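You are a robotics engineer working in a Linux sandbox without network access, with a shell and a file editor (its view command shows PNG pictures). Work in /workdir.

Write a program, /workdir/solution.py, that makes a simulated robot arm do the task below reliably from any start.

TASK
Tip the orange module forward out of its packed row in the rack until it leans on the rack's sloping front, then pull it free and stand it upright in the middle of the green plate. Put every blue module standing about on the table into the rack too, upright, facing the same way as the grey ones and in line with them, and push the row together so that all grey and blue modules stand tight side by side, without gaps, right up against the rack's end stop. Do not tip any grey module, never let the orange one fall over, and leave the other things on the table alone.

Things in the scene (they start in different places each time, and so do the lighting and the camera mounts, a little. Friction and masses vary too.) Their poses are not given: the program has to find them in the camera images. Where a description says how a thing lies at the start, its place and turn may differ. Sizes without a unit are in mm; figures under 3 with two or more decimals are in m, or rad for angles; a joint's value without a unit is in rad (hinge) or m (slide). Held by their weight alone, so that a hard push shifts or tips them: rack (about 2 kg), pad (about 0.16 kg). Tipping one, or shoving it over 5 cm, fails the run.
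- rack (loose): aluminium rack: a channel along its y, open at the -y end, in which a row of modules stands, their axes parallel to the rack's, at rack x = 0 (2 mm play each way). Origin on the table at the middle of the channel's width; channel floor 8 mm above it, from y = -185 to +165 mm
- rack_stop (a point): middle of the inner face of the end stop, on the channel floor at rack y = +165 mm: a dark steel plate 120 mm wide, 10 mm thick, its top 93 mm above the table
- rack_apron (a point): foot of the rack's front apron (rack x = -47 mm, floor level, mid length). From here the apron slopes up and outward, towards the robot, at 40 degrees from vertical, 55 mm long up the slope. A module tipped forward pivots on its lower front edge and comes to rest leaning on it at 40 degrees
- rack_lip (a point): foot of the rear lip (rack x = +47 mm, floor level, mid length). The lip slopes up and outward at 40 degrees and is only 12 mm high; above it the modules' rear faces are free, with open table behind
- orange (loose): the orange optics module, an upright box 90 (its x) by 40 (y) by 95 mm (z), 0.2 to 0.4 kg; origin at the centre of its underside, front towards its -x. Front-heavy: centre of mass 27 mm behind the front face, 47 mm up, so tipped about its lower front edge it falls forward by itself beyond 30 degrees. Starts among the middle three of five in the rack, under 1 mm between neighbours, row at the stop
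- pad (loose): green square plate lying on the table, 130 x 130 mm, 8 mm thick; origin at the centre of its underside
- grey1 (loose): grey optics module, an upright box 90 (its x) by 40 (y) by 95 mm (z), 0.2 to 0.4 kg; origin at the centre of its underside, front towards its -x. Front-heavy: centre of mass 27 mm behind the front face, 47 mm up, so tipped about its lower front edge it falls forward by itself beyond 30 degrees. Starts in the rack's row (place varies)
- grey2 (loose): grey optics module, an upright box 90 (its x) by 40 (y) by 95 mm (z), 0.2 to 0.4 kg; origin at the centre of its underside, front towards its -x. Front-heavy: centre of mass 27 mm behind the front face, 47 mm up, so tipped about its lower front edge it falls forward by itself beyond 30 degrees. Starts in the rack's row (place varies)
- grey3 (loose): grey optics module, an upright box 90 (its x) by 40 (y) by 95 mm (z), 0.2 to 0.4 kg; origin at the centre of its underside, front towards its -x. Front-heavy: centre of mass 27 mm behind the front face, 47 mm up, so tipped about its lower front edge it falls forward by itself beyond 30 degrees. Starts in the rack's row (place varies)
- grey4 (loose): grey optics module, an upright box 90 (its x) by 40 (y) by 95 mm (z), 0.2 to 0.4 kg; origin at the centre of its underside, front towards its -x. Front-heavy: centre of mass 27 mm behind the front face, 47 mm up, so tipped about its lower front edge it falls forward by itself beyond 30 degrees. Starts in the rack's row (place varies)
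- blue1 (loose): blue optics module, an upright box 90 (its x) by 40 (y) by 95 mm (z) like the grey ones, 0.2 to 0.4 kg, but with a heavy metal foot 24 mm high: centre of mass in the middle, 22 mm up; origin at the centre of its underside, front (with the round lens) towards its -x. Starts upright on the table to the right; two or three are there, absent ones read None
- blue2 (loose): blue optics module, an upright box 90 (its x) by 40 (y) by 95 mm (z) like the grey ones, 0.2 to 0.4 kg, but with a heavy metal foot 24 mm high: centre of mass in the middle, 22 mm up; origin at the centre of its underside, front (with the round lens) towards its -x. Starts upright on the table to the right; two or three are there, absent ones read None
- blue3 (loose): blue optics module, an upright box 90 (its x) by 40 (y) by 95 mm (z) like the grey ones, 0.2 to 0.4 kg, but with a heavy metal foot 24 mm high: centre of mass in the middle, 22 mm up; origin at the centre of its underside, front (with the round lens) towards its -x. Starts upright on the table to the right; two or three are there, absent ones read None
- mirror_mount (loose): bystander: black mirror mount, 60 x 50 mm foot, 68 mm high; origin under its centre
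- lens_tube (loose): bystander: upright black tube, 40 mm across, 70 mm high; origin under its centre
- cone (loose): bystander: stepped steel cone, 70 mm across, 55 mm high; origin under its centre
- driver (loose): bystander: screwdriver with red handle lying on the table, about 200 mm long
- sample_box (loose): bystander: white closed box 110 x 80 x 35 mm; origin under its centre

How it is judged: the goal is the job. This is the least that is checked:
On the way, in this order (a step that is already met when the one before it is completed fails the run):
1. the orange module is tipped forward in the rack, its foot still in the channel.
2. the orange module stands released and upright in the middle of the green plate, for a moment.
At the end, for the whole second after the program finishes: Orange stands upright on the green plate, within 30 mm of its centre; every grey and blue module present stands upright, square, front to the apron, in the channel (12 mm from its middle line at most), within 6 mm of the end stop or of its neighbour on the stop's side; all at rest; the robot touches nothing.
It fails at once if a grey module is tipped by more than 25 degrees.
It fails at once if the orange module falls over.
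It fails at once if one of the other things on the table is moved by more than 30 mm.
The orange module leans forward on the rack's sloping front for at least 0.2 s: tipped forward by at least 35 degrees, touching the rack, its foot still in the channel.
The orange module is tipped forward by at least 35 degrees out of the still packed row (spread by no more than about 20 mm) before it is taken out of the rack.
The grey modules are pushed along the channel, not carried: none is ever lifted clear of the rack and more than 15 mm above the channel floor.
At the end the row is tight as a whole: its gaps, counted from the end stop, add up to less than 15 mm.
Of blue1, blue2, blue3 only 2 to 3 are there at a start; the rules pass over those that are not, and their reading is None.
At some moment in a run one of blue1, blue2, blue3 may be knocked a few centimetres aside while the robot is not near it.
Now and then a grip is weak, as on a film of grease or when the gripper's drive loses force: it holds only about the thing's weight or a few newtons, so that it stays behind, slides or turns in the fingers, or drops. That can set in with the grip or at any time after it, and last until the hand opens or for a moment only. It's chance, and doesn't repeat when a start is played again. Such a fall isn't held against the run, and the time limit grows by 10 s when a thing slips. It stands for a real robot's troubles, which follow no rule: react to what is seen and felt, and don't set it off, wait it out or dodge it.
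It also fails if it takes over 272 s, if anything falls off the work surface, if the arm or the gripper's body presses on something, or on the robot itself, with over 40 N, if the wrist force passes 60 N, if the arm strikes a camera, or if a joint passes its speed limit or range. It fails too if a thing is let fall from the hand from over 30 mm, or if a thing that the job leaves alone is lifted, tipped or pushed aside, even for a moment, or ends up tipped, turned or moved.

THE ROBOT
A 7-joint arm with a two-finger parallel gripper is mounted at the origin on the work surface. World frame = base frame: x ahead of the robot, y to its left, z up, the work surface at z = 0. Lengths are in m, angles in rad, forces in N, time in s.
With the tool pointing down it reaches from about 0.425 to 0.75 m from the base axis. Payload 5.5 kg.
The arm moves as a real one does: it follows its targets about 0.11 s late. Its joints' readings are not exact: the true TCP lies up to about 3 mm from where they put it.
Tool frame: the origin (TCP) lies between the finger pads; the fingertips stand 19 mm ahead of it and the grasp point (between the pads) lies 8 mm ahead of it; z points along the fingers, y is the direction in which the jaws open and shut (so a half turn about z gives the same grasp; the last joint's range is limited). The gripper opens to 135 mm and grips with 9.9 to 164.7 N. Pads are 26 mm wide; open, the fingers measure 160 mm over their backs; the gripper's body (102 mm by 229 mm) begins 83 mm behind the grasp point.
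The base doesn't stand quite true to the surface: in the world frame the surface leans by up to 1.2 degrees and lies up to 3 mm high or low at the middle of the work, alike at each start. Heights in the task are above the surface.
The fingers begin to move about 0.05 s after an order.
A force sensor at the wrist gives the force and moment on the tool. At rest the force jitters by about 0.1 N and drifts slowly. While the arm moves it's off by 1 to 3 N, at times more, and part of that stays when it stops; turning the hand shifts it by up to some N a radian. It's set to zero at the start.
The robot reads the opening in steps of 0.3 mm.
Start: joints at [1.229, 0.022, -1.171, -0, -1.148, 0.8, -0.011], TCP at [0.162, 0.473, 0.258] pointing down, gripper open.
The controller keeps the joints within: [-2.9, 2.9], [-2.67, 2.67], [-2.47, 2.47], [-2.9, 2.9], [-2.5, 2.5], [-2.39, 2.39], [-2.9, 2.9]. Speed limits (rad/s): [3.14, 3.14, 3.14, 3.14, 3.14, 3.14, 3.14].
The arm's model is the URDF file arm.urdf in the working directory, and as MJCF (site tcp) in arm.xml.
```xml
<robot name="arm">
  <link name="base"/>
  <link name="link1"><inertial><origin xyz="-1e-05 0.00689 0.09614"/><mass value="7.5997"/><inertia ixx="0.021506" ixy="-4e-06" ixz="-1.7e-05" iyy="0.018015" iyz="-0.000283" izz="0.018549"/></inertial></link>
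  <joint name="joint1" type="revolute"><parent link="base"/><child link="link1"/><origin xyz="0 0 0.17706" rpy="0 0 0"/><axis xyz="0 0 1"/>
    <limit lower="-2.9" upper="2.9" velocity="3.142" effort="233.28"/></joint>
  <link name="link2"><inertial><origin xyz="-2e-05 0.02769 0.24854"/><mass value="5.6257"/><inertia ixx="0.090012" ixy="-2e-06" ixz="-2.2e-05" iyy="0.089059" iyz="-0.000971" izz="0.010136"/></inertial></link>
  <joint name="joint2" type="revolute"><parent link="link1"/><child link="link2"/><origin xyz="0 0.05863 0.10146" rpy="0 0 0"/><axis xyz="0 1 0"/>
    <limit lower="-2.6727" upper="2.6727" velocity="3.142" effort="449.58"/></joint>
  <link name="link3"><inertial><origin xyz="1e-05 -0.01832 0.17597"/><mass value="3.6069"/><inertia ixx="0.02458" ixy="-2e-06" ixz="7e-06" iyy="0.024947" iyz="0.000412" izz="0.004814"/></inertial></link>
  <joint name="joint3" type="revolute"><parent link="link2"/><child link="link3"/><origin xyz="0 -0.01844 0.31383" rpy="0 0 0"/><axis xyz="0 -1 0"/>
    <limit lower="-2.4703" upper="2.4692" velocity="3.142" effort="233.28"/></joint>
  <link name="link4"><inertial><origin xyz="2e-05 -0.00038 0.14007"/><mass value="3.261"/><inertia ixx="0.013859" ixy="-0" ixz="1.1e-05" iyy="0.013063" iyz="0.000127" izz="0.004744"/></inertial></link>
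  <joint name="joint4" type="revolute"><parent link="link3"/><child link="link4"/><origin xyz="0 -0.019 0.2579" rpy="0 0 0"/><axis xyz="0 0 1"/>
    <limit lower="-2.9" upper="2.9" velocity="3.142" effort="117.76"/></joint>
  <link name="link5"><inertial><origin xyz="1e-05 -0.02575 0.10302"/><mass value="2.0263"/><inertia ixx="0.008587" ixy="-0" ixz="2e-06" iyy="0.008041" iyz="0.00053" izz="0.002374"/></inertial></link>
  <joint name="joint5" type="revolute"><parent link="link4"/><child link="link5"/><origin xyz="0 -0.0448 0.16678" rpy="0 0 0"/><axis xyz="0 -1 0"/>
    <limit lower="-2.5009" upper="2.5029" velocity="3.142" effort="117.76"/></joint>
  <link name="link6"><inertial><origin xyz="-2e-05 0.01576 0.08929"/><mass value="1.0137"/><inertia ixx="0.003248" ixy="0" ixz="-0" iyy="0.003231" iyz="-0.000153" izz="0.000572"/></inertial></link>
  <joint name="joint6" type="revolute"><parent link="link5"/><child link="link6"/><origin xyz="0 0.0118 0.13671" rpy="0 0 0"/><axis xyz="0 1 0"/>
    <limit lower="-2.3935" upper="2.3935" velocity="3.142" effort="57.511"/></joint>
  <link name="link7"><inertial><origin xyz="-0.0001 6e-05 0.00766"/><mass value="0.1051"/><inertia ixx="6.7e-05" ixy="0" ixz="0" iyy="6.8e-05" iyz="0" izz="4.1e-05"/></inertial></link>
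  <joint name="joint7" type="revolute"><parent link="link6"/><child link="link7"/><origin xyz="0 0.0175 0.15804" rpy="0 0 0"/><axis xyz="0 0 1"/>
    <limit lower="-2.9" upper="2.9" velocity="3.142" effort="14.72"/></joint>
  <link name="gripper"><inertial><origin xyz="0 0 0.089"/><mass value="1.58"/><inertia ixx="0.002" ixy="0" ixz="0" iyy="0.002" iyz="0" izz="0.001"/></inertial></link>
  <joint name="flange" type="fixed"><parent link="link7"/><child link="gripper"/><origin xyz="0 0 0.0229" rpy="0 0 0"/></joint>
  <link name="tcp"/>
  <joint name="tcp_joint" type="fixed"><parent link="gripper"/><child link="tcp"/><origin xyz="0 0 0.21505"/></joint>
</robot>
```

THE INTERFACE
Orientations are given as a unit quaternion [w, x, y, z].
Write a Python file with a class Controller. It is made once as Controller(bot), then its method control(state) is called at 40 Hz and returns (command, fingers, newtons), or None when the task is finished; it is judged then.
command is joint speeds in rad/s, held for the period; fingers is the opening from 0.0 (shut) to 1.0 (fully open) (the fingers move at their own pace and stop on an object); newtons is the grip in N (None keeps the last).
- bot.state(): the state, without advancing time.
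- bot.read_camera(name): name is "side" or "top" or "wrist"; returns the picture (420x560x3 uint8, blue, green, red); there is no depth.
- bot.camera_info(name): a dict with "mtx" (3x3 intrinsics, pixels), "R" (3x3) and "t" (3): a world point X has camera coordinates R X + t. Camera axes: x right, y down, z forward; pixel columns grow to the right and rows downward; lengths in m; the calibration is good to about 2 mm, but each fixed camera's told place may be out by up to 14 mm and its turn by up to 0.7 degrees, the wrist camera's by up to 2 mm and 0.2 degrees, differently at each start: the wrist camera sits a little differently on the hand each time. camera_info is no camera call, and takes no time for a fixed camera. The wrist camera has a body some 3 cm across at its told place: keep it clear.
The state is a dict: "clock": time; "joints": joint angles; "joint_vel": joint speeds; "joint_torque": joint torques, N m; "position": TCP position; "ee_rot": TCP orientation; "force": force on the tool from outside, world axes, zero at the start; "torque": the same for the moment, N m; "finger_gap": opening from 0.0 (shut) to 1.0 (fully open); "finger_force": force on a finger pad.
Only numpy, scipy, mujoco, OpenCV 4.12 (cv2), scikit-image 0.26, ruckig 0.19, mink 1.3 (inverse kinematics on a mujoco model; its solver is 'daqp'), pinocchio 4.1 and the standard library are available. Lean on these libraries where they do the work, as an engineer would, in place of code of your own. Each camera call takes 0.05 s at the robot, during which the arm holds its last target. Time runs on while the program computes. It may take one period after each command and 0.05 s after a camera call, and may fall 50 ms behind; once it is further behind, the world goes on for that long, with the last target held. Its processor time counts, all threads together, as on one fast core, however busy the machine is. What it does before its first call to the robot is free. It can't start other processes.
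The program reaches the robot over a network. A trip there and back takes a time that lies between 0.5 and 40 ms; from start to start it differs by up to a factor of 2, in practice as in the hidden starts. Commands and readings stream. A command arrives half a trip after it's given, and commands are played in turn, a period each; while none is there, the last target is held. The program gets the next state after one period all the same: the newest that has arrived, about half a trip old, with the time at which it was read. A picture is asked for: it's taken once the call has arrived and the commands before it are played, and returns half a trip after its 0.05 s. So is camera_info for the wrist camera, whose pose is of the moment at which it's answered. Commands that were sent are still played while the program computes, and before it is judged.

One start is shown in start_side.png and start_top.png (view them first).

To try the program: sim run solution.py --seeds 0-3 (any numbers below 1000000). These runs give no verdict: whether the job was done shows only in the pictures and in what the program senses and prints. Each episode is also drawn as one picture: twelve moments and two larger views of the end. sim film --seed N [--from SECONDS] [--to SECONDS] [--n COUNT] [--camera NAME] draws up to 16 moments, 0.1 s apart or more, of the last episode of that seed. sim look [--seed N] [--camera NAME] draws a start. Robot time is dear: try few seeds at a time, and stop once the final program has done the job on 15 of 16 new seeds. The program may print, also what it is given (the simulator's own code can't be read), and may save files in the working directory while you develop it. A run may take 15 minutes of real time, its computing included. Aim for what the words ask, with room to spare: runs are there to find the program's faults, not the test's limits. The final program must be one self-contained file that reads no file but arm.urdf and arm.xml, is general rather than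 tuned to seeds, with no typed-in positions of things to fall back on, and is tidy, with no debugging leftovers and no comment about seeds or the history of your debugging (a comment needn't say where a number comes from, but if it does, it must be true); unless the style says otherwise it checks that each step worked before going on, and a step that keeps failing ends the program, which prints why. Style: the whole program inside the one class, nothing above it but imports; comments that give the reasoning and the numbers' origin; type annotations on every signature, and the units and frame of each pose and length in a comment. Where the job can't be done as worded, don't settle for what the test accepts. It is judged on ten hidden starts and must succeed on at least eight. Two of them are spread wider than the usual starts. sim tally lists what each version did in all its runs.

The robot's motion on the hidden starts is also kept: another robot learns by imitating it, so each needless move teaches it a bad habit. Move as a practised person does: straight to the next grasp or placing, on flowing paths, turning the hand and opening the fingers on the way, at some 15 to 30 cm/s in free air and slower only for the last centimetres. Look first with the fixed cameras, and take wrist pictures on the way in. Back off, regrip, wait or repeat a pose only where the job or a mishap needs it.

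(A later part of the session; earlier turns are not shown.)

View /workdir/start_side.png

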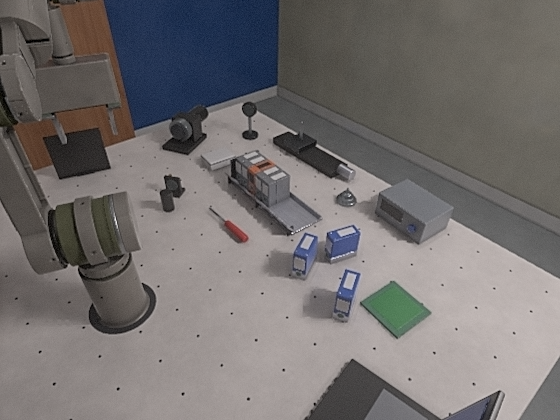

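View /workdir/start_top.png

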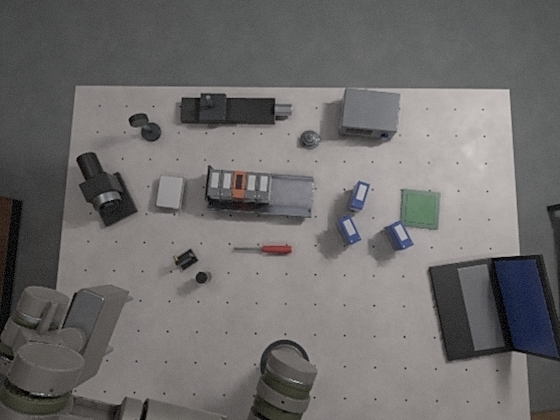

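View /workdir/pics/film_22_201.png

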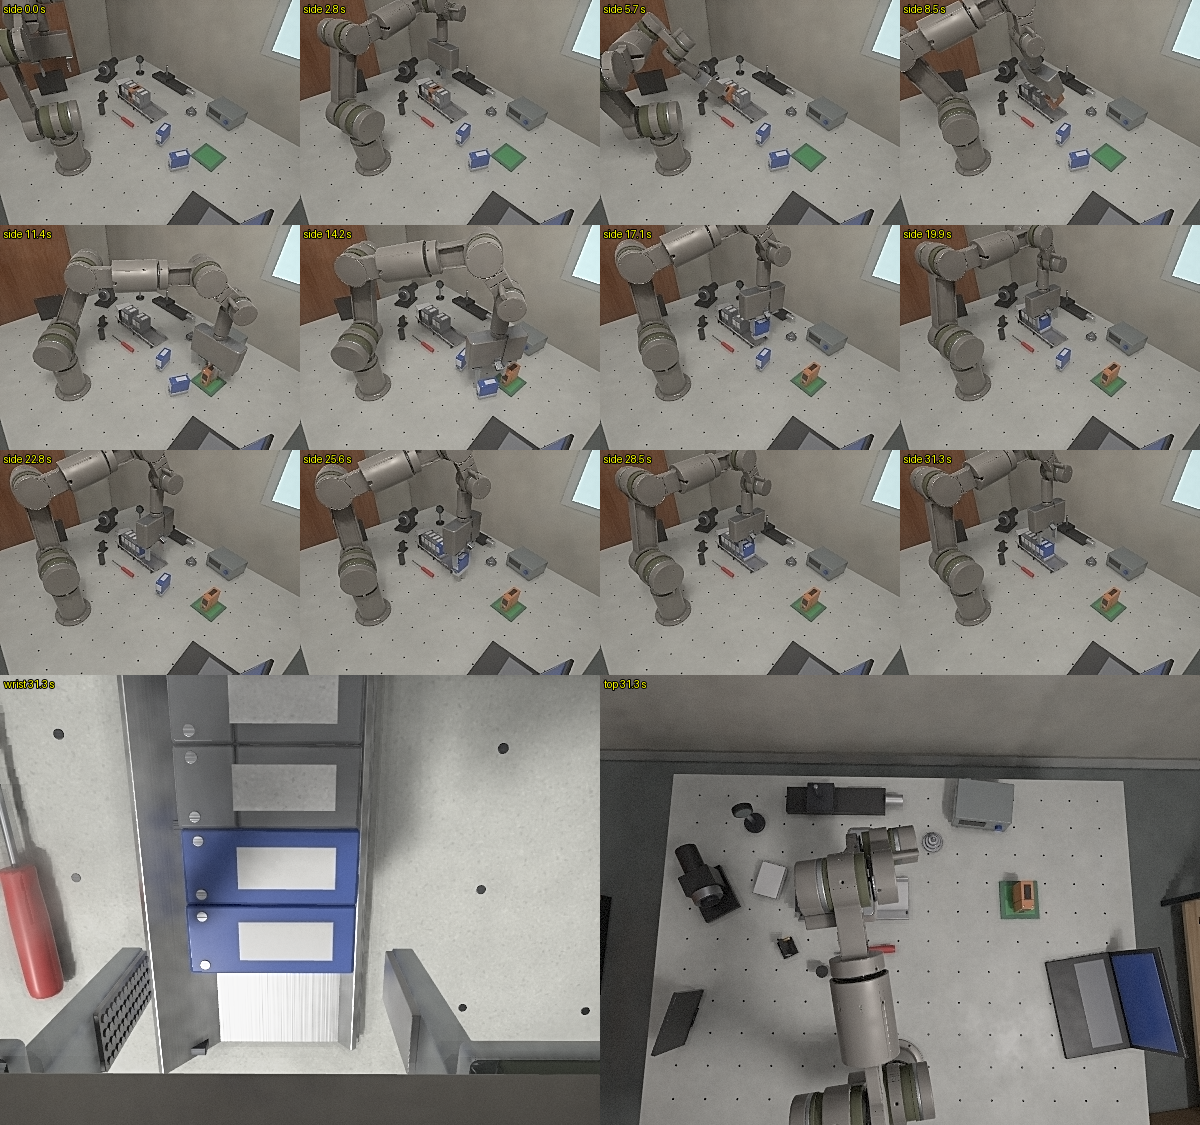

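```bash
cd /workdir && sed -n 276,660p solution.py
```

```bash
cd /workdir && sed -n 660,1045p solution.py
```

View /workdir/pics/film_18_6.png

```text
        if np.linalg.norm(before[:3] - self.goal[:3]) > 0.1 or abs(before[3] - self.goal[3]) > 0.2:
            yield from self._travel(np.r_[before[:2], self.HOVER, before[3:]], opening, lead=0.25)
        self.opening = opening
        yield from self._go(before, 0.2, lead=0.1)
        view, expected = self._look("wrist"), self.modules[name]
        seen, match = self._fit(view, colour, expected, "free", 20)
        # From above, a lying module's top and underside can look alike; from here not.
        if match < 0.5 or self._label_vote(view, colour, seen) < 0:
            seen = self._recognise(view, name)
        if seen is None:
            self.lost.add(name)
            raise self.Mishap("it is not seen from the side")
        self.modules[name] = seen
        square = np.abs(self._tool_at(grasp.hand)[:3, 1] @ seen[:3, :3]).max()
        if (min(seen[:3, 2] @ expected[:3, 2], square) < np.cos(np.radians(12))
                or (name == "orange" and self._packed(seen))):
            raise self.Mishap("it does not lean or lie as expected")
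        print(f"{name} leans by {np.degrees(np.arccos(seen[2, 2])):.0f} degrees")
        hand = grasp.hand.copy()
        level = [0, 0, self._place(np.linalg.inv(expected), hand[:3])[2]]  # module frame
        hand[:3] += self._place(seen, level) - self._place(expected, level)
        yield from self._go(self._backed(hand, standoff), lead=0.3)
        yield from self._go(hand, 0.15)
        return grasp._replace(hand=hand)

    def _grip(self, grasp: Controller.Grasp) -> Iterator[None]:
        """Shuts the fingers as the arm arrives. The hand yields meanwhile, so that a module
        that cannot move, such as the orange one in its slot, is not pressed on anything."""
        yield from self._wait(0.2, lambda: np.linalg.norm(
            self._tool(self.state)[:3, 3] - self.goal[:3]) < 0.0015)
        self.opening = 0.0
        self.give, self.idle = self._tool_at(self.goal)[:3, :3], np.median(self.forces, axis=0)
        firm = yield from self._wait(0.6, lambda: self.state["finger_force"] > 0.7 * self.GRIP
                                     and self._gap() < grasp.width + 0.002)
        yield from self._wait(0.05)
        self.give = self.give[:, 1:2]  # from now on along the jaws only: the weight is to come
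        if abs(self._gap() - grasp.width) > 0.005:
            self.lost.add(grasp.name)
            raise self.Mishap(f"the fingers closed to {self._gap() * 1e3:.0f} mm")
        if not firm:
            raise self.Mishap(f"the fingers press with only {self.state['finger_force']:.0f} N")
        self.held = grasp
        self.in_hand = np.linalg.inv(self._tool_at(grasp.hand)) @ self.modules[grasp.name]

    def _stand(self, name: str) -> Iterator[None]:
        """Carries the held module to its spot, turning it on the way, and sets it down."""
        spot = self.held.spot
        yield from self._lift(name)
        yield from self._go(self._holding(spot, self.CARRY - self._lowest(spot)), lead=0.3)
        view = self._look("wrist")
        self._read_held(view, name)
        if name == "orange":
            spot[:2, 3] += self._read_plate(view)
        # Stop short by what the heights from the camera and the joints may be out.
        yield from self._swoop(self._holding(spot, 0.004), grace=0.35, lead=0.1)
        if not (yield from self._feel(self.DOWN, 0.014, 0.012)):
            raise self.Mishap("it did not touch down")
        seen = yield from self._release(name, self._colour(name), spot)
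        if name == "orange" and self._on_plate(seen):
            self.done.append(name)
            print(f"orange stands {self._apart(seen, self.plate) * 1e3:.0f} mm off the plate's centre")
        yield from self._withdraw()

    def _seat(self, name: str) -> Iterator[None]:
        """Lowers the held blue module into the channel and pushes the row to the stop."""
        behind = self.SIZE[1] + 0.012  # it comes down 12 mm clear of the row
        afloat = 0.003  # at this height the sloping walls leave 4.5 mm of play each way
        if not self._in_channel(self._tool_at(self.goal) @ self.in_hand):
            yield from self._lift(name)
            above = self._holding(self._slot(self.end - behind), self.CARRY - self.FLOOR)
            yield from self._go(above, lead=0.3)
            view = self._look("wrist")
            self._read_held(view, name)
            low = self._slot(self._read_row_end(view) - behind)
            yield from self._swoop(self._holding(low, afloat), grace=0.35, lead=0.1)
            # A second picture, nearer and at almost no speed, for the last millimetre.
            # The row now hides the module's side, so its label alone is used.
            view = self._look("wrist")
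            seen, match = self._fit(view, "white", view.tool @ self.in_hand, "shift", 12)
            if match > 0.7:
                self.in_hand = np.linalg.inv(view.tool) @ seen
            self._read_row_end(view)
        slot = -self.SIZE[1] * self._row_count()  # m, row frame: its y in a tight row
        along = self.row[:3, 1]
        self.give, self.idle = self.row[:3, :1], np.median(self.forces, axis=0)
        yield from self._go(self._holding(self._slot(slot - 0.002), afloat), self.SLIDE, lead=0.08)
        # The rack itself slides at about 9 N, so the push ends at the first rise in force
        # above the modules' friction, and in any case 7 mm past where that is due.
        firm = yield from self._feel(along, 0.009, 0.008)
        self.goal[:3] -= along * 0.0003  # slack, or rubbing on the row would feel like the floor
        yield from self._feel(self.DOWN, 0.008, 0.008)
        reached = self._in_row(self._tool(self.state) @ self.in_hand)[1]
        seen = yield from self._release(name, "white", self._slot(reached))
        short = slot - self._in_row(seen)[1]
        if not self._in_channel(seen):
            self.lost.add(name)
            raise self.Mishap("it does not stand square in the channel")
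        if not firm or short > 0.003:
            # If it went well past its place the rack has given way, and the row frame follows.
            self.row[:3, 3] -= along * min(short + 0.003, 0.0)
            raise self.Mishap("the row is not known to be tight")
        self.row[:3, 3] -= along * short  # the touch is a better measure than the first picture
        self.end = slot
        self.done.append(name)
        print(f"{name} is against the row, {abs(short) * 1e3:.1f} mm from where that was expected")
        yield from self._withdraw()

    def _lift(self, name: str) -> Iterator[None]:
        """Takes the held module up to carrying height."""
        module = self._tool_at(self.goal) @ self.in_hand
        if name == "orange" and self._in_slot(module):
            # Out of the slot along a line steeper than the apron, so that it does not rub.
            out = self._tipped(self.row, self.LEAN - 0.15)[:3, 2]
            yield from self._go(self.goal + np.r_[out * 0.075, 0, 0], 0.15, lead=0.4)
            module = self._tool_at(self.goal) @ self.in_hand
        self.give = np.zeros((3, 0))
        rise = max(0.0, self.CARRY - self._lowest(module))
        yield from self._go(self.goal + [0, 0, rise, 0, 0], lead=0.5)

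    def _release(self, name: str, outline: str,
                 expected: np.ndarray) -> Generator[None, None, np.ndarray]:
        """Opens the fingers; returns the pose in which the module then rests, measured
        with one of self.outlines near the pose expected."""
        self.give = np.zeros((3, 0))
        self.opening = self.held.width + 2 * self.SPARE
        self.held = None
        self.modules[name] = expected
        yield from self._wait(0.15)
        view, colour = self._look("wrist"), self._colour(name)
        seen, match = self._fit(view, outline, expected, "upright", 14)
        if outline != colour:  # fingers that slid along the row would show a grey one's label
            right = self._tint(view, colour, seen) > self.TINTED
        else:  # few of its edges are in sight, so they alone could match by chance
            right = self._overlap(self._mask(view, name), self._draw(view, colour, seen)) > 0.55
        if match < 0.6 or not right:
            self.lost.add(name)
            raise self.Mishap("it does not rest between the fingers")
        self.modules[name] = seen
        return seen

    def _withdraw(self) -> Iterator[None]:
        """Draws the open fingers off a module, then up until the TCP is 0.16 m high, which
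        puts their tips 38 mm above the row."""
        if abs(self.goal[4]) > 0.1 and self.goal[2] < 0.15:
            yield from self._go(self._backed(self.goal, 0.06), lead=0.3)
        yield from self._go(np.r_[self.goal[:2], max(self.goal[2], 0.16), self.goal[3:]], lead=0.42)

    def _back_off(self) -> Iterator[None]:
        """After a mishap, gets the fingers clear. What is still held stays held."""
        self.give = np.zeros((3, 0))
        if self.held is not None:
            return
        try:
            if self.opening == 0.0 and self._gap() > 0.03:  # shut on something unplanned
                self.opening = min(self.OPENING, self._gap() + 2 * self.SPARE)
                yield from self._wait(0.2)
            yield from self._withdraw()
        except self.Mishap as mishap:
            print(f"while backing off: {mishap}")

    def _search(self, name: str) -> Iterator[None]:
        """Finds a module that has dropped or been pushed, in whatever way it lies."""
        where = self.modules[name][:3, 3]
        for camera in (None, "top", "side"):
            if camera is not None:
                view = self._look(camera)
                blob = self._blob(view, name)
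                if blob is None:
                    continue
                where = self._under(view, self._middle(blob), 0.04)
            # With it 3 cm to the camera's side, the fingers do not hide it.
            bearing = np.arctan2(where[1], where[0])
            yaw = np.clip(self.goal[3], bearing - 2.3, bearing + 2.3)  # well in joint 7's range
            above = np.r_[where[:2], self.HOVER + 0.05, yaw, 0]
            above[:2] -= 0.03 * self._tool_at(above)[:2, 0]
            reach = np.linalg.norm(above[:2])
            above[:2] *= np.clip(reach, 0.4, self.REACH) / reach
            yield from self._travel(above, self.OPENING, lead=0.0)
            view = self._look("wrist")
            pose = self._recognise(view, name)
            if pose is not None:
                self.modules[name] = pose
                if name == "orange":  # in falling it may have pushed the plate or a blue one
                    self._read_plate(view)
                    self._read_standing(view, "blue", pose)
                    # Leaning in its slot, the rack fixes its pose better than a picture does.
                    leaning = self._tipped(self._slot(self._in_row(pose)[1]), self.LEAN)
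                    if self._in_slot(pose) and pose[:3, 2] @ leaning[:3, 2] > np.cos(0.2):
                        self.modules[name] = leaning
                self.lost.discard(name)
                return
        raise self.Mishap("it cannot be found")

    def _review(self) -> None:
        """A last look at the row, the plate and the table; what is amiss is taken up again."""
        wrist, top, side = (self._look(camera) for camera in ("wrist", "top", "side"))
        # The plate is measured afresh, so that the check does not rest on earlier pictures.
        plate = self._find_plate(top, self.plate[:3, 3], 0.2)
        self.plate = self.plate if plate is None else plate
        # The last module in its place means that there is no room for a gap before it.
        last, end = [name for name in self.done if name != "orange"][-1], self._slot(self.end)
        for name, place, slack, seen in (
                ("orange", self.plate, 0.022, self._standing(top, "orange", self.plate[:3, 3], 0.1)),
                (last, end, 0.006, self._labelled(wrist, end, 0.1))):
            if not any(self._apart(place, pose) < slack for pose in seen):
                print(f"{name} is not seen where it belongs")
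                self.done.remove(name)
                self.lost.add(name)
        # A blue module that glare hid from the first picture should show in one of these.
        for view in (top, side):
            for pose in self._standing(view, "blue", self.AHEAD, self.REACH):
                blues = [known for name, known in self.modules.items() if name != "orange"]
                if len(blues) < 3 and all(self._apart(pose, known) > 0.14 for known in blues):
                    self.modules[f"blue{len(blues) + 1}"] = pose

    # ------------------------------------------------------------------ grasps

    def _plan(self, name: str) -> Controller.Grasp:
        """The best grasp there is room for: one that takes the module to its place; one
        that stands it up to be taken from there; or one that moves it, still lying, to
        where it can be stood up."""
        module = self.modules[name]
        grasp = self._row_grasp(name, module) if name != "orange" else None
        grasp = grasp or self._righting(name, module) or self._shifting(name, module)
        if grasp is None:
            self.lost.add(name)
            raise self.Mishap("there is no room to grasp it")
        return grasp

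    def _righting(self, name: str, module: np.ndarray) -> Controller.Grasp | None:
        """A grasp from which one turn about the jaw axis stands the module up: the orange
        one on the plate, a blue one where its grasp for the row has room."""
        holds = []
        for axis, yaw in self._jaws(module, (1, 0)):
            lean = np.arctan2(-module[:2, 2] @ [np.cos(yaw), np.sin(yaw)], module[2, 2])
            if abs(lean) < np.radians(55):
                # In line with the module and above its centre of mass, where it hangs
                # upright even in a weak grip. At this depth the fingertips stay 6 mm
                # ahead of the leaning orange module's neighbours.
                over = self.BALANCE if name == "orange" and axis == 1 else 0.0
                point, tilts = self._place(module, [over, 0, 0.069]), [lean, 0.75 * lean, 0.5 * lean]
            elif lean < 0 and name == "orange":
                continue  # the camera could not confirm that this end is its top
            else:
                # A lying module's quarter turn is shared between picking and placing.
                point = self._place(module, [0, 0, 0.058]) + [0, 0, 0.005]
                tilts = [share * lean for share in (0.45, 0.35, 0.55)]
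            holds += [(self._backed(np.r_[point, yaw, tilt], self.PAD), axis) for tilt in tilts]
        return self._transfer(name, module, holds, np.eye(4),
                              lambda spot: name == "orange" or self._row_grasp(name, spot) is not None)

    def _shifting(self, name: str, module: np.ndarray) -> Controller.Grasp | None:
        """A grasp from straight above that lays the module where it can be stood up."""
        middle = self._place(module, [0, 0, self.SIZE[2] / 2])
        up = np.abs(module[2, :3]).argmax()
        level = Rotation.align_vectors([0, 0, np.sign(module[2, up])], np.eye(3)[up])[0]
        rest = self._pose([0, 0, self.SIZE[up] / 2], level.as_rotvec()) @ self._pose(
            [0, 0, -self.SIZE[2] / 2], [0, 0, 0])
        holds = [(np.r_[middle + [0, 0, self.PAD + self.SIZE[up] / 6], yaw, 0], axis)
                 for axis, yaw in self._jaws(module, (1, 0, 2))]
        return self._transfer(name, module, holds, rest,
                              lambda spot: self._righting(name, spot) is not None)

    @staticmethod
    def _jaws(module: np.ndarray, axes: tuple[int, ...]) -> list[tuple[int, float]]:
        """The module's axes that are roughly level, each with both yaws that grip along it."""
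        return [(axis, np.arctan2(-sign * module[0, axis], sign * module[1, axis]))
                for axis in axes for sign in (1, -1) if abs(module[2, axis]) < 0.5]

    def _transfer(self, name: str, module: np.ndarray, holds: list[tuple[np.ndarray, int]],
                  rest: np.ndarray, suits: Callable[[np.ndarray], bool]) -> Controller.Grasp | None:
        """The first of holds (a hand and the module's axis it grips along) that has room
        both here and at a free spot that suits. rest is the module's pose on the spot."""
        if name == "orange":
            places = [self.plate]
        else:
            here = self._place(module, [0, 0, self.SIZE[2] / 2])
            places = [self._pose([x, y, 0], [0, 0, 0]) for x, y, _ in (here, *self.homes)]
        holds = [(self._hand(self._tool_at(hand)), self.SIZE[axis]) for hand, axis in holds]
        holds = [hold for hold in holds if self._possible(name, *hold)]
        turns = np.radians([0, 90, -90, 180, 30, -30, 60, -60, 120, -120, 150, -150])
        box = self._lattice(*self._corners(0.0)[[0, -1]])
        for place, (hand, width), turn in itertools.product(places, holds, turns):
            spot = place @ self._pose([0, 0, 0], [0, 0, turn]) @ rest
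            final = self._hand(spot @ np.linalg.inv(module) @ self._tool_at(hand))
            # Raised by 2 cm, it must be as clear of its neighbours as of what it will rest on.
            if (self._possible(name, final, width)
                    and self._room(name, self._place(spot, box) + [0, 0, 0.02]) > 0.013 and suits(spot)):
                return self.Grasp(name, hand, width, spot)
        return None

    def _row_grasp(self, name: str, module: np.ndarray) -> Controller.Grasp | None:
        """The grasp by front and rear that will have the camera facing down the row.
        It is as deep as leaves the top label in the camera's sight."""
        hand = np.r_[self._place(module, [0, 0, 0.069]), self._yaw(module) - np.pi / 2, 0]
        hand = self._hand(self._tool_at(hand))
        if self._upright(module) and self._possible(name, hand, self.SIZE[0]):
            return self.Grasp(name, hand, self.SIZE[0], None)
        return None

    def _possible(self, name: str, hand: np.ndarray, width: float) -> bool:
        """Whether the arm reaches a hand, and the open gripper has room there."""
        tool = self._tool_at(hand)
        # From the arm's model: joint 6 is 0.396 m behind the TCP, the shoulder 0.279 m up,
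        # and the links between them are 0.875 m long.
        wrist = self._place(tool, [0, 0, -0.396]) - [0, 0, 0.279]
        twist = np.arctan2(hand[1], hand[0]) - hand[3]  # about the angle of joint 7
        # The hand does not lean outwards: the instruments round the work are not measured.
        if (not 0.18 < np.hypot(*wrist[:2]) < np.hypot(*hand[:2]) + 0.08 or np.linalg.norm(wrist) > 0.85
                or abs(twist) > 2.7 - 0.6 * abs(hand[4]) or abs(hand[4]) > 1.1):
            return False
        # The gripper as boxes (m, tool frame), with the task sheet's sizes.
        inner = width / 2 + self.SPARE
        finger = self._lattice([-0.013, inner, -0.075], [0.013, inner + 0.0125, self.TIP])
        body = self._lattice([-0.051, -0.115, -0.135], [0.051, 0.115, -0.075])
        camera = self._lattice(self.mount[:3, 3] - 0.02, self.mount[:3, 3] + 0.02)
        points = np.vstack([finger, finger * [1, -1, 1], body, camera])
        return self._room(name, self._place(tool, points)) > 0.002

    def _room(self, name: str, points: np.ndarray) -> float:
        """Least distance (m) from points to the table, rack, plate and other modules."""
        low, high = self._corners(0.0)[[0, -1]]
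        boxes = [(pose, low, high) for other, pose in self.modules.items() if other != name]
        boxes.append((self.plate, [-0.065, -0.065, -0.008], [0.065, 0.065, 0]))
        if self.row is not None:
            # Row, floor, lip and apron (m, row frame: the stop is at y = 0.02, the open end at -0.33).
            end = self.end - self.SIZE[1] / 2
            apron = self.row @ self._pose([-0.047, 0, 0], [0, -self.LEAN, 0])
            boxes += [(self.row, [-0.045, end, 0], [0.045, 0.03, 0.095]),
                      (self.row, [-0.06, -0.33, -0.008], [0.06, 0.03, 0]),
                      (self.row, [0.047, -0.33, 0], [0.06, 0.03, 0.012]),
                      (apron, [-0.004, -0.33, 0], [0, 0.03, 0.055])]
        room = points[:, 2].min()
        for pose, low, high in boxes:
            local = self._place(np.linalg.inv(pose), points)
            room = min(room, np.linalg.norm(local - np.clip(local, low, high), axis=1).min())
        return room

    def _holding(self, module: np.ndarray, above: float) -> np.ndarray:
        """The hand that has the held module at a pose, raised by above (m)."""
        tool = module @ np.linalg.inv(self.in_hand)
        return self._hand(tool) + [0, 0, above, 0, 0]

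    # ------------------------------------------------------------------ the plate and the row

    def _on_plate(self, module: np.ndarray) -> bool:
        """Whether a module stands in the middle of the plate."""
        return self._upright(module) and self._apart(module, self.plate) < 0.01

    def _slot(self, y: float) -> np.ndarray:
        """Pose of a module on the channel's middle line at y (m, row frame)."""
        return self.row @ self._pose([0, y, 0], [0, 0, 0])

    def _in_row(self, module: np.ndarray) -> np.ndarray:
        """A module's origin in the row frame, m."""
        return self._place(np.linalg.inv(self.row), module[:3, 3])

    def _row_count(self) -> int:
        """Modules in the finished part of the row: four grey ones and the seated blue."""
        return 4 + sum(name != "orange" for name in self.done)

    def _in_slot(self, module: np.ndarray) -> bool:
        """Whether a module, upright or leaning, has its foot between the grey ones."""
        x, y, z = self._in_row(module)
        return bool(abs(x) < 0.03 and self.end < y < 0 and z < 0.05)

    def _packed(self, module: np.ndarray) -> bool:
        """Whether a module is in its slot and not yet tipped as far as the apron."""
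        return self._in_slot(module) and bool(module[2, 2] > np.cos(np.radians(36)))

    def _in_channel(self, module: np.ndarray) -> bool:
        """Whether a module stands in the channel, facing the apron."""
        x, y, z = self._in_row(module)
        return bool(self._upright(module) and abs(x) < 0.008 and -0.32 < y < 0.01
                    and abs(z) < 0.007 and module[:3, 0] @ self.row[:3, 0] > np.cos(0.12))

    # ------------------------------------------------------------------ motion

    def _start(self, path: Callable[[float], np.ndarray], speed: float) -> None:
        """Adds a stroke along path, hands for 0 to 1, to the ones under way."""
        hands = np.array([path(s) for s in np.linspace(0, 1, 5)])
        steps = np.diff(hands, axis=0)
        # A radian counts as 0.16 m, so that the hand turns at 1.75 rad/s at most.
        length = max(np.linalg.norm(steps[:, :3], axis=1).sum(),
                     0.16 * np.linalg.norm(steps[:, 3:], axis=1).sum(), 1e-5)
```

```text
                     0.16 * np.linalg.norm(steps[:, 3:], axis=1).sum(), 1e-5)
        request = ruckig.InputParameter(1)
        request.current_position, request.target_position = [0.0], [1.0]
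        request.max_velocity = [speed / length]
        request.max_acceleration = [0.8 / length]  # m/s^2: under a tenth of a module's weight
        request.max_jerk = [5.0 / length]
        progress = ruckig.Trajectory(1)
        ruckig.Ruckig(1).calculate(request, progress)
        self.moves.append(self.Move(self.time, progress, lambda s: path(s) - hands[-1]))
        self.goal = self.goal + hands[-1] - hands[0]

    def _commanded(self) -> np.ndarray:
        """The hand that the strokes under way add up to now."""
        return self.goal + sum(move.path(move.progress.at_time(self.time - move.start)[0][0])
                               for move in self.moves)

    def _go(self, hand: np.ndarray, speed: float = FAST, lead: float = 0.0) -> Iterator[None]:
        """Straight to a hand. Returns lead (s) early, so the next stroke rounds the corner."""
        origin, step = self.goal.copy(), hand - self.goal
        self._start(lambda s: origin + s * step, speed)
        yield from self._until(lead)

    def _travel(self, hand: np.ndarray, opening: float, lead: float) -> Iterator[None]:
        """To a hand above the scene; the fingers move to opening (m) once they are clear."""
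        if self.goal[2] < 0.15:
            yield from self._withdraw()
        yield from self._go(hand, lead=np.inf)
        while self.moves and self._tool(self.state)[2, 3] < 0.13:
            yield from self._tick()
        self.opening = opening
        yield from self._until(lead)

    def _swoop(self, hand: np.ndarray, grace: float, lead: float) -> Iterator[None]:
        """Down to a hand from roughly above it. The sideways correction is over by the
        time, grace (s) into the descent, that the hand or its load is among the modules."""
        yield from self._go(np.r_[hand[:2], self.goal[2], hand[3:]], lead=grace)
        yield from self._go(hand, 0.22, lead)

    def _feel(self, direction: np.ndarray, travel: float, speed: float) -> Generator[None, None, bool]:
        """Creeps up to travel (m) along a unit vector; returns whether the force against
        it rose by 3 N, and if so takes the pressure off again. The speed (m/s) must be
        low: the arm is stiff, some 15 N/mm, and stops 0.2 s late."""
        idle = np.median(self.forces, axis=0)
        yield from self._go(self.goal + np.r_[travel * direction, 0, 0], speed, lead=np.inf)
        while self.moves:
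            yield from self._tick()
            # Two readings in a row, as a single one may be a jolt.
            if all((idle - self.forces[k]) @ direction > 3.0 for k in (-1, -2)):
                self.goal, self.moves = self._commanded(), []
                ahead = (self.goal[:3] - self._tool(self.state)[:3, 3]) @ direction
                self.goal[:3] -= ahead * direction
                return True
        return False

    def _until(self, lead: float) -> Iterator[None]:
        """Until no stroke has more than lead (s) left."""
        while any(m.start + m.progress.duration - self.time > lead for m in self.moves):
            yield from self._tick()

    def _wait(self, seconds: float,
              ready: Callable[[], bool] | None = None) -> Generator[None, None, bool]:
        """Waits for seconds, or less if ready() comes true; returns whether it did."""
        for _ in range(round(seconds / self.PERIOD)):
            if ready is not None and ready():
                return True
            yield from self._tick()
        return False

    def _rest(self) -> Iterator[None]:
        """Lets the strokes run out and the arm, 0.11 s behind them, catch up."""
        while self.moves:
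            yield
        for _ in range(6):
            yield

    def _tick(self) -> Iterator[None]:
        """One period, watching for a lost module and for an unplanned contact."""
        yield
        if self.held is not None and self._gap() < self.held.width - 0.012:
            self.modules[self.held.name] = self._tool(self.state) @ self.in_hand
            self.lost.add(self.held.name)
            self.goal, self.moves, self.held = self._commanded(), [], None
            raise self.Mishap("it slipped out of the fingers")
        if np.linalg.norm(self.forces[-1]) > 35:  # N: more than any step needs; 60 is the limit
            self.goal, self.moves = self._hand(self._tool(self.state)), []
            yield from self._rest()
            raise self.Mishap("the hand ran into something")

    def _gap(self) -> float:
        """Between the pads, m."""
        return self.state["finger_gap"] * self.OPENING

    # ------------------------------------------------------------------ what the pictures tell

    def _survey(self) -> None:
        """Rough places of everything, from the top camera."""
        view = self._look("top")
        orange = self._standing(view, "orange", self.AHEAD + [0, 0, self.FLOOR], self.REACH)
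        blues = self._standing(view, "blue", self.AHEAD, self.REACH)
        plate = self._find_plate(view, self.AHEAD, self.REACH)
        if plate is None:
            plate = self._find_plate(self._look("side"), self.AHEAD, self.REACH)
        if not orange or len(blues) < 2 or plate is None:
            raise self.Mishap("the top camera does not show the modules and the plate")
        self.plate = plate
        self.modules["orange"] = orange[0]
        for number, pose in enumerate(blues, 1):
            self.modules[f"blue{number}"] = pose

    def _find_plate(self, view: Controller.View, around: np.ndarray, radius: float) -> np.ndarray | None:
        """Pose of the plate, if the view shows the whole square (glare may take its rim)."""
        green = self._green(view, around, radius)
        if green is None:
            return None
        (x, y), sides, angle = cv2.minAreaRect(green)
        if min(sides) < 0.09 or np.ptp(sides) > 0.025:
            return None
        return self._pose([x, y, self.FLOOR], [0, 0, np.radians((angle + 45) % 90 - 45)])

    def _read_row(self, view: Controller.View) -> None:
        """Measures the orange module and the packed row; the line through the five
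        labels gives the channel's direction far better than any one label."""
        guess = self.modules["orange"]
        seen = self._standing(view, "orange", guess[:3, 3], 0.1)
        if not seen:
            raise self.Mishap("the wrist camera does not show it")
        orange = seen[0]
        # The wrist camera is the more exact: the difference corrects all the top one saw.
        shift = (orange - guess)[:3, 3] * [1, 1, 0]
        self.top_shift += shift
        for pose in (self.plate, *self.modules.values()):
            pose[:3, 3] += shift
        self.modules["orange"] = orange
        self.homes = [pose[:3, 3].copy() for name, pose in self.modules.items() if name != "orange"]
        greys = [pose for pose in self._labelled(view, orange, 0.16)
                 if abs((pose[:3, 3] - orange[:3, 3]) @ orange[:3, 0]) < 0.01]
        if len(greys) != 4:
            raise self.Mishap(f"{len(greys)} grey modules are seen beside it")
        points = np.array([pose[:3, 3] for pose in (orange, *greys)])
        middle = points.mean(axis=0)
        along = np.linalg.svd(points[:, :2] - middle[:2])[2][0]
        along *= np.sign(along @ orange[:2, 1])
        first = middle + np.r_[along, 0] * ((points - middle)[:, :2] @ along).max()
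        self.row = self._pose(first, [0, 0, np.arctan2(-along[0], along[1])])
        self.end = min(self._in_row(pose)[1] for pose in greys)

    def _read_standing(self, view: Controller.View, colour: str, around: np.ndarray) -> list[str]:
        """Measures the loose upright modules of a colour near a pose, which may have been
        knocked by up to 12 cm. Returns the names of those it cannot make out."""
        names = [name for name, pose in self.modules.items()
                 if self._colour(name) == colour and self._upright(pose) and name not in self.lost]
        unseen = [name for name in names
                  if name not in self.done and self._apart(self.modules[name], around) < 0.16]
        seen = self._standing(view, colour, np.r_[around[:2, 3], self.FLOOR / 2], 0.2)
        apart = np.array([[self._apart(self.modules[name], pose) for pose in seen] for name in names])
        for i, k in zip(*linear_sum_assignment(apart.reshape(len(names), len(seen)))):
            if apart[i, k] < 0.12 and names[i] in unseen:
                self.modules[names[i]] = seen[k]
                unseen.remove(names[i])
        for name in list(unseen):  # a finger or the picture's edge cuts its label
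            pose, match = self._fit(view, colour, self.modules[name], "upright", 14)
            if match < 0.7:
                pose = self._recognise(view, name, upright=True)
            if pose is not None and self._apart(pose, self.modules[name]) < 0.12:
                self.modules[name] = pose
                unseen.remove(name)
        return unseen

    def _read_row_end(self, view: Controller.View) -> float:
        """y (m, row frame) of the row's last module. The row frame is moved onto the
        modules seen: the same camera measures the held one, so its errors then cancel."""
        held = view.tool @ self.in_hand
        seen = [self._in_row(pose) for pose in self._labelled(view, self._slot(self.end), 0.13)
                if np.linalg.norm(pose[:3, 3] - held[:3, 3]) > 0.03]
        seen = np.array([point for point in seen if abs(point[0]) < 0.008 and abs(point[2]) < 0.008])
        if len(seen) == 0:
            return self.end
        shift = np.median(seen, axis=0)
        moved = seen[:, 1].min() - self.end
        shift[1] = moved if abs(moved) < 0.006 else 0.0  # more than that is no camera error
        self.row[:3, 3] += self.row[:3, :3] @ shift
        return self.end + min(moved - shift[1], 0.0)

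    def _read_held(self, view: Controller.View, name: str) -> None:
        """Measures how the module sits in the fingers. If it is not as it was gripped,
        tries the ways in which it can slide and turn between flat pads."""
        colour, mask = self._colour(name), self._mask(view, name)
        score, seen = self._scored_fit(view, colour, mask, view.tool @ self.in_hand, "held")
        if score < 1.55:  # an unmoved one mostly scores 1.7 or more
            guesses = [view.tool @ self._pose([x, 0, z], [0, turn, 0]) @ self.in_hand
                       for x, z, turn in itertools.product(np.linspace(-0.024, 0.024, 7),
                                                           np.linspace(-0.012, 0.036, 5),
                                                           np.radians(np.linspace(-50, 50, 11)))]
            guesses.sort(key=lambda pose: -self._overlap(mask, self._draw(view, colour, pose)))
            other_score, other = max((self._scored_fit(view, colour, mask, guess, "held")
                                      for guess in guesses[:6]), key=lambda fit: fit[0])
            if other_score > score + 0.15:
                score, seen = other_score, other
        if score > 1.3:
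            in_hand = np.linalg.inv(view.tool) @ seen
            slid = np.linalg.norm((in_hand - self.in_hand) @ [0, 0, self.SIZE[2] / 2, 1])
            if slid > 0.008:
                print(f"{name} has slipped by {slid * 1e3:.0f} mm in the fingers")
            self.in_hand = in_hand

    def _scored_fit(self, view: Controller.View, colour: str, mask: np.ndarray,
                    guess: np.ndarray, freedom: str) -> tuple[float, np.ndarray]:
        """Score and pose of the fit from a guess. The score adds the share of edges matched
        to the overlap with the colour's mask, so 2 is perfect."""
        pose, match = self._fit(view, colour, guess, freedom, 14)
        return match + self._overlap(mask, self._draw(view, colour, pose)), pose

    def _read_plate(self, view: Controller.View) -> np.ndarray:
        """Corrects the plate's centre and returns the correction (m, x and y). Part of it
        is hidden, so it is moved just as far as it takes to cover all the green seen."""
        green = self._green(view, self.plate[:3, 3], 0.13)
        if green is None:
            return np.zeros(2)
        local = (green - self.plate[:2, 3]) @ self.plate[:2, :2]
        if np.ptp(local, axis=0).max() > 1.2 * self.PLATE:  # then not all of it is plate
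            return np.zeros(2)
        bounds = [local.max(axis=0) - self.PLATE / 2, local.min(axis=0) + self.PLATE / 2]
        shift = self.plate[:2, :2] @ np.clip(0.0, *np.sort(bounds, axis=0))
        self.plate[:2, 3] += shift
        return shift

    def _blob(self, view: Controller.View, name: str) -> np.ndarray | None:
        """Mask of the module-sized patch of its colour nearest to where it was lost."""
        mask = self._mask(view, name)
        joined = cv2.morphologyEx(mask, cv2.MORPH_CLOSE, np.ones((5, 5), np.uint8))
        count, index, stats, _ = cv2.connectedComponentsWithStats(joined)
        blobs = []
        for k in np.flatnonzero(stats[1:count, cv2.CC_STAT_AREA] > 60) + 1:
            blob = np.uint8(index == k)
            if name == "orange" and (cv2.mean(view.contrast["yellow"], blob)[0]
                                     < 0.1 * cv2.mean(view.contrast["orange"], blob)[0]):
                continue  # red, not orange: the screwdriver's handle
            place = self._under(view, self._middle(blob), 0.04)
            pixel = np.linalg.norm(place - view.camera[:3, 3]) / view.mtx[0, 0]  # m
            # Between half its smallest face and a little more than its widest outline.
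            if 0.0014 < blob.sum() * pixel ** 2 < 0.016 and np.linalg.norm(place) < 0.9:
                blobs.append((np.linalg.norm(place[:2] - self.modules[name][:2, 3]), blob & mask))
        return min(blobs, key=lambda blob: blob[0])[1] if blobs else None

    def _recognise(self, view: Controller.View, name: str, upright: bool = False) -> np.ndarray | None:
        """Pose of a module that may stand or, unless upright, lie or lean in any direction:
        each way is drawn over its patch of colour, and the likeliest are fitted to its edges."""
        blob = self._blob(view, name)
        if blob is None:
            return None
        colour, middle = self._colour(name), self._pose([0, 0, -self.SIZE[2] / 2], [0, 0, 0])
        rests = [np.zeros(3)]
        if not upright:
            rests += [np.radians(angle) * axis for angle in (-90, -45, 45, 90) for axis in np.eye(3)[:2]]
        guesses, pixel = [], self._middle(blob)
        for rest, yaw in itertools.product(rests, np.radians(np.arange(0, 360, 15))):
            pose = self._pose([0, 0, 0], [0, 0, yaw]) @ self._pose([0, 0, 0], rest) @ middle
            height = -self._lowest(pose)
            target = self._under(view, pixel, height)
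            pose[:3, 3] += target
            for _ in range(3 if upright else 1):  # lines up the middles of the visible parts
                if (drawn := self._draw(view, colour, pose)).any():
                    pose[:3, 3] += target - self._under(view, self._middle(drawn), height)
            guesses.append(pose)
        guesses.sort(key=lambda pose: -self._overlap(blob, self._draw(view, colour, pose)))
        fits = [self._scored_fit(view, colour, blob, guess, "upright" if upright else "free")
                for guess in guesses[:4 if upright else 16]]
        # A box has the same outline either way up, so the labels have the casting vote.
        score, pose = max(fits, key=lambda fit: fit[0] + 0.25 * self._label_vote(view, colour, fit[1]))
        return pose if score > 1.3 else None

    def _label_vote(self, view: Controller.View, colour: str, pose: np.ndarray) -> int:
        """For each label that a module at a pose would show: 1 if it is there, -1 if not."""
        contrast, vote = view.contrast[self._shade(colour)], 0
        for centre, u, v in (self.TOP_LABEL, self.FRONT_LABEL):
            sight = self._place(np.linalg.inv(pose), view.camera[:3, 3]) - centre
            facing = sight @ np.cross(u, v) / np.linalg.norm(sight) / np.linalg.norm(np.cross(u, v))
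            # Two points on the label, and two beyond its ends.
            points = self._place(pose, centre + np.outer([-0.5, 0.5, -1.2, 1.2], u))
            pixels = np.float32([self._project(view, points)])
            if facing > 0.08 and cv2.remap(view.usable, pixels, None, cv2.INTER_NEAREST).all():
                levels = cv2.remap(contrast, pixels, None, cv2.INTER_LINEAR)[0]
                vote += 1 if levels[2:].mean() - levels[:2].mean() > 15 else -1
        return vote

    def _standing(self, view: Controller.View, colour: str, around: np.ndarray,
                  radius: float) -> list[np.ndarray]:
        """Poses of the upright modules of a colour near a point at their underside's
        height, best match first. Of the two ways round a label, the right one has the
        outline in place and its colour ahead of the label. The pose is then taken from
        the label alone, since brightness is sharper than colour in these cameras."""
        shade, found = self._shade(colour), []
        for centre, yaw in self._labels(view, shade, around, radius):
            ways = [self._under_label(centre, yaw + turn) for turn in (0, np.pi)]
            tints = np.array([self._tint(view, colour, way) for way in ways])
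            if tints.max() > self.TINTED:
                matches = [self._fit(view, colour, way, "upright", 5)[1] for way in ways]
                best = np.argmax(matches + tints / tints.max())
                if matches[best] > 0.3:
                    found.append((matches[best], self._fit(view, shade, ways[best], "upright", 5)[0]))
        return [pose for _, pose in sorted(found, key=lambda fit: -fit[0])]

    def _tint(self, view: Controller.View, colour: str, module: np.ndarray) -> float:
        """How much of a colour (grey levels) is on a module's top, ahead of the label."""
        pixel = self._project(view, self._place(module, [[-0.031, 0, self.SIZE[2]]]))
        return float(cv2.remap(view.contrast[colour], np.float32([pixel]), None, cv2.INTER_LINEAR)[0, 0])

    def _labelled(self, view: Controller.View, like: np.ndarray, radius: float) -> list[np.ndarray]:
        """Poses of the white-labelled modules near the pose like and facing its way."""
        found = []
        for centre, yaw in self._labels(view, "white", like[:3, 3], radius):
            if abs(np.sin(yaw - self._yaw(like))) < 0.2:
                guess = self._under_label(centre, self._yaw(like))
                pose, match = self._fit(view, "white", guess, "upright", 5)
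                if match > 0.7:
                    found.append(pose)
        return found

    def _under_label(self, centre: np.ndarray, yaw: float) -> np.ndarray:
        """Pose of the upright module whose top label is at centre (m)."""
        return self._pose(centre, [0, 0, yaw]) @ self._pose(-self.TOP_LABEL[0], [0, 0, 0])

    # ------------------------------------------------------------------ image processing

    def _look(self, camera: str) -> Controller.View:
        """Takes a picture; the arm may be moving."""
        before = self.bot.state()
        image = self.bot.read_camera(camera)
        after = self.bot.state()
        # The picture dates from the start of the call's 0.05 s.
        share = np.clip(1 - 0.05 / max(after["clock"] - before["clock"], 0.05), 0, 1)
        first, last = (mink.SE3.from_matrix(self._tool(state)) for state in (before, after))
        tool = first.interpolate(last, share).as_matrix()
        usable = np.ones(image.shape[:2], np.uint8)
        if camera == "wrist":
            mtx, pose = self.wrist_mtx, tool @ self.mount
        else:
            info = self.bot.camera_info(camera)
            mtx, pose = np.array(info["mtx"]), self._camera(info)
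            pose[:3, 3] += self.top_shift * (camera == "top")
        # The bright, nearly grey pixels are mostly table: they give the colour of the light.
        sample = image[::8, ::8].reshape(-1, 3) + 1.0
        grey = (np.ptp(sample, axis=1) < 0.15 * sample[:, 1]) & (sample[:, 1] >= np.median(sample[:, 1]))
        cast = np.median(sample[grey] / sample[grey, 1:2], axis=0) if grey.any() else np.ones(3)
        blue, green, red = (channel / np.float32(level) for channel, level in zip(cv2.split(image), cast))
        contrast = {"orange": red - blue, "blue": blue - red, "yellow": green - blue,
                    "green": green - np.maximum(red, blue), "white": -red, "black": red}
        view = self.View(contrast, usable, mtx, pose, tool)
        if camera == "wrist":
            usable[356:] = 0  # the gripper's body fills the bottom of the picture
            # A finger with room for the mount's error (m, tool frame); it thickens to the root.
            inner = after["finger_gap"] * self.OPENING / 2 - 0.002
            finger = np.array([[x, inner + y, z] for x in (-0.015, 0.015)
                               for y, z in ((0, 0.021), (0.016, 0.021), (0, -0.075), (0.026, -0.075))])
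            for side in (1, -1):
                outline = self._project(view, self._place(tool, finger * [1, side, 1]))
                cv2.fillConvexPoly(usable, cv2.convexHull(np.int32(outline)), 0)
        return view

    def _plan_view(self, view: Controller.View, colour: str, centre: np.ndarray,
                   radius: float) -> np.ndarray:
        """The level plane through centre (m) seen from straight above, x across and y
        down, out to radius (m). What cannot be seen is NaN."""
        to_camera = np.linalg.inv(view.camera)[:3]
        plane = np.array([[self.CELL, 0, centre[0] - radius], [0, self.CELL, centre[1] - radius],
                          [0, 0, centre[2]], [0, 0, 1]])
        image = np.where(view.usable, view.contrast[colour], np.float32(np.nan))
        size = round(2 * radius / self.CELL)
        return cv2.warpPerspective(image, view.mtx @ to_camera @ plane, (size, size),
                                   flags=cv2.WARP_INVERSE_MAP | cv2.INTER_LINEAR, borderValue=np.nan)

    def _labels(self, view: Controller.View, shade: str, around: np.ndarray,
                radius: float) -> list[tuple[np.ndarray, float]]:
        """Centres (m) and directions of the top labels of modules standing near around.
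        A label is a patch of the right size at any of ten thresholds, whatever the light."""
        centre = around + [0, 0, self.SIZE[2]]
        plan = self._plan_view(view, shade, centre, radius)
        if np.isnan(plan).all():
            return []
        patches: list[tuple[float, np.ndarray, float]] = []
        for level in np.linspace(np.nanmin(plan), np.nanmax(plan), 12)[1:-1]:
            mask = np.uint8(~(plan > level))  # a label cut by the unseen merges with it
            for contour in cv2.findContours(mask, cv2.RETR_LIST, cv2.CHAIN_APPROX_SIMPLE)[0]:
                # m^2, negative for a hole. The contour runs just inside the 50 x 22 mm label.
                area = cv2.contourArea(contour, oriented=True) * -self.CELL ** 2
                if 5e-4 < area < 15e-4:
```

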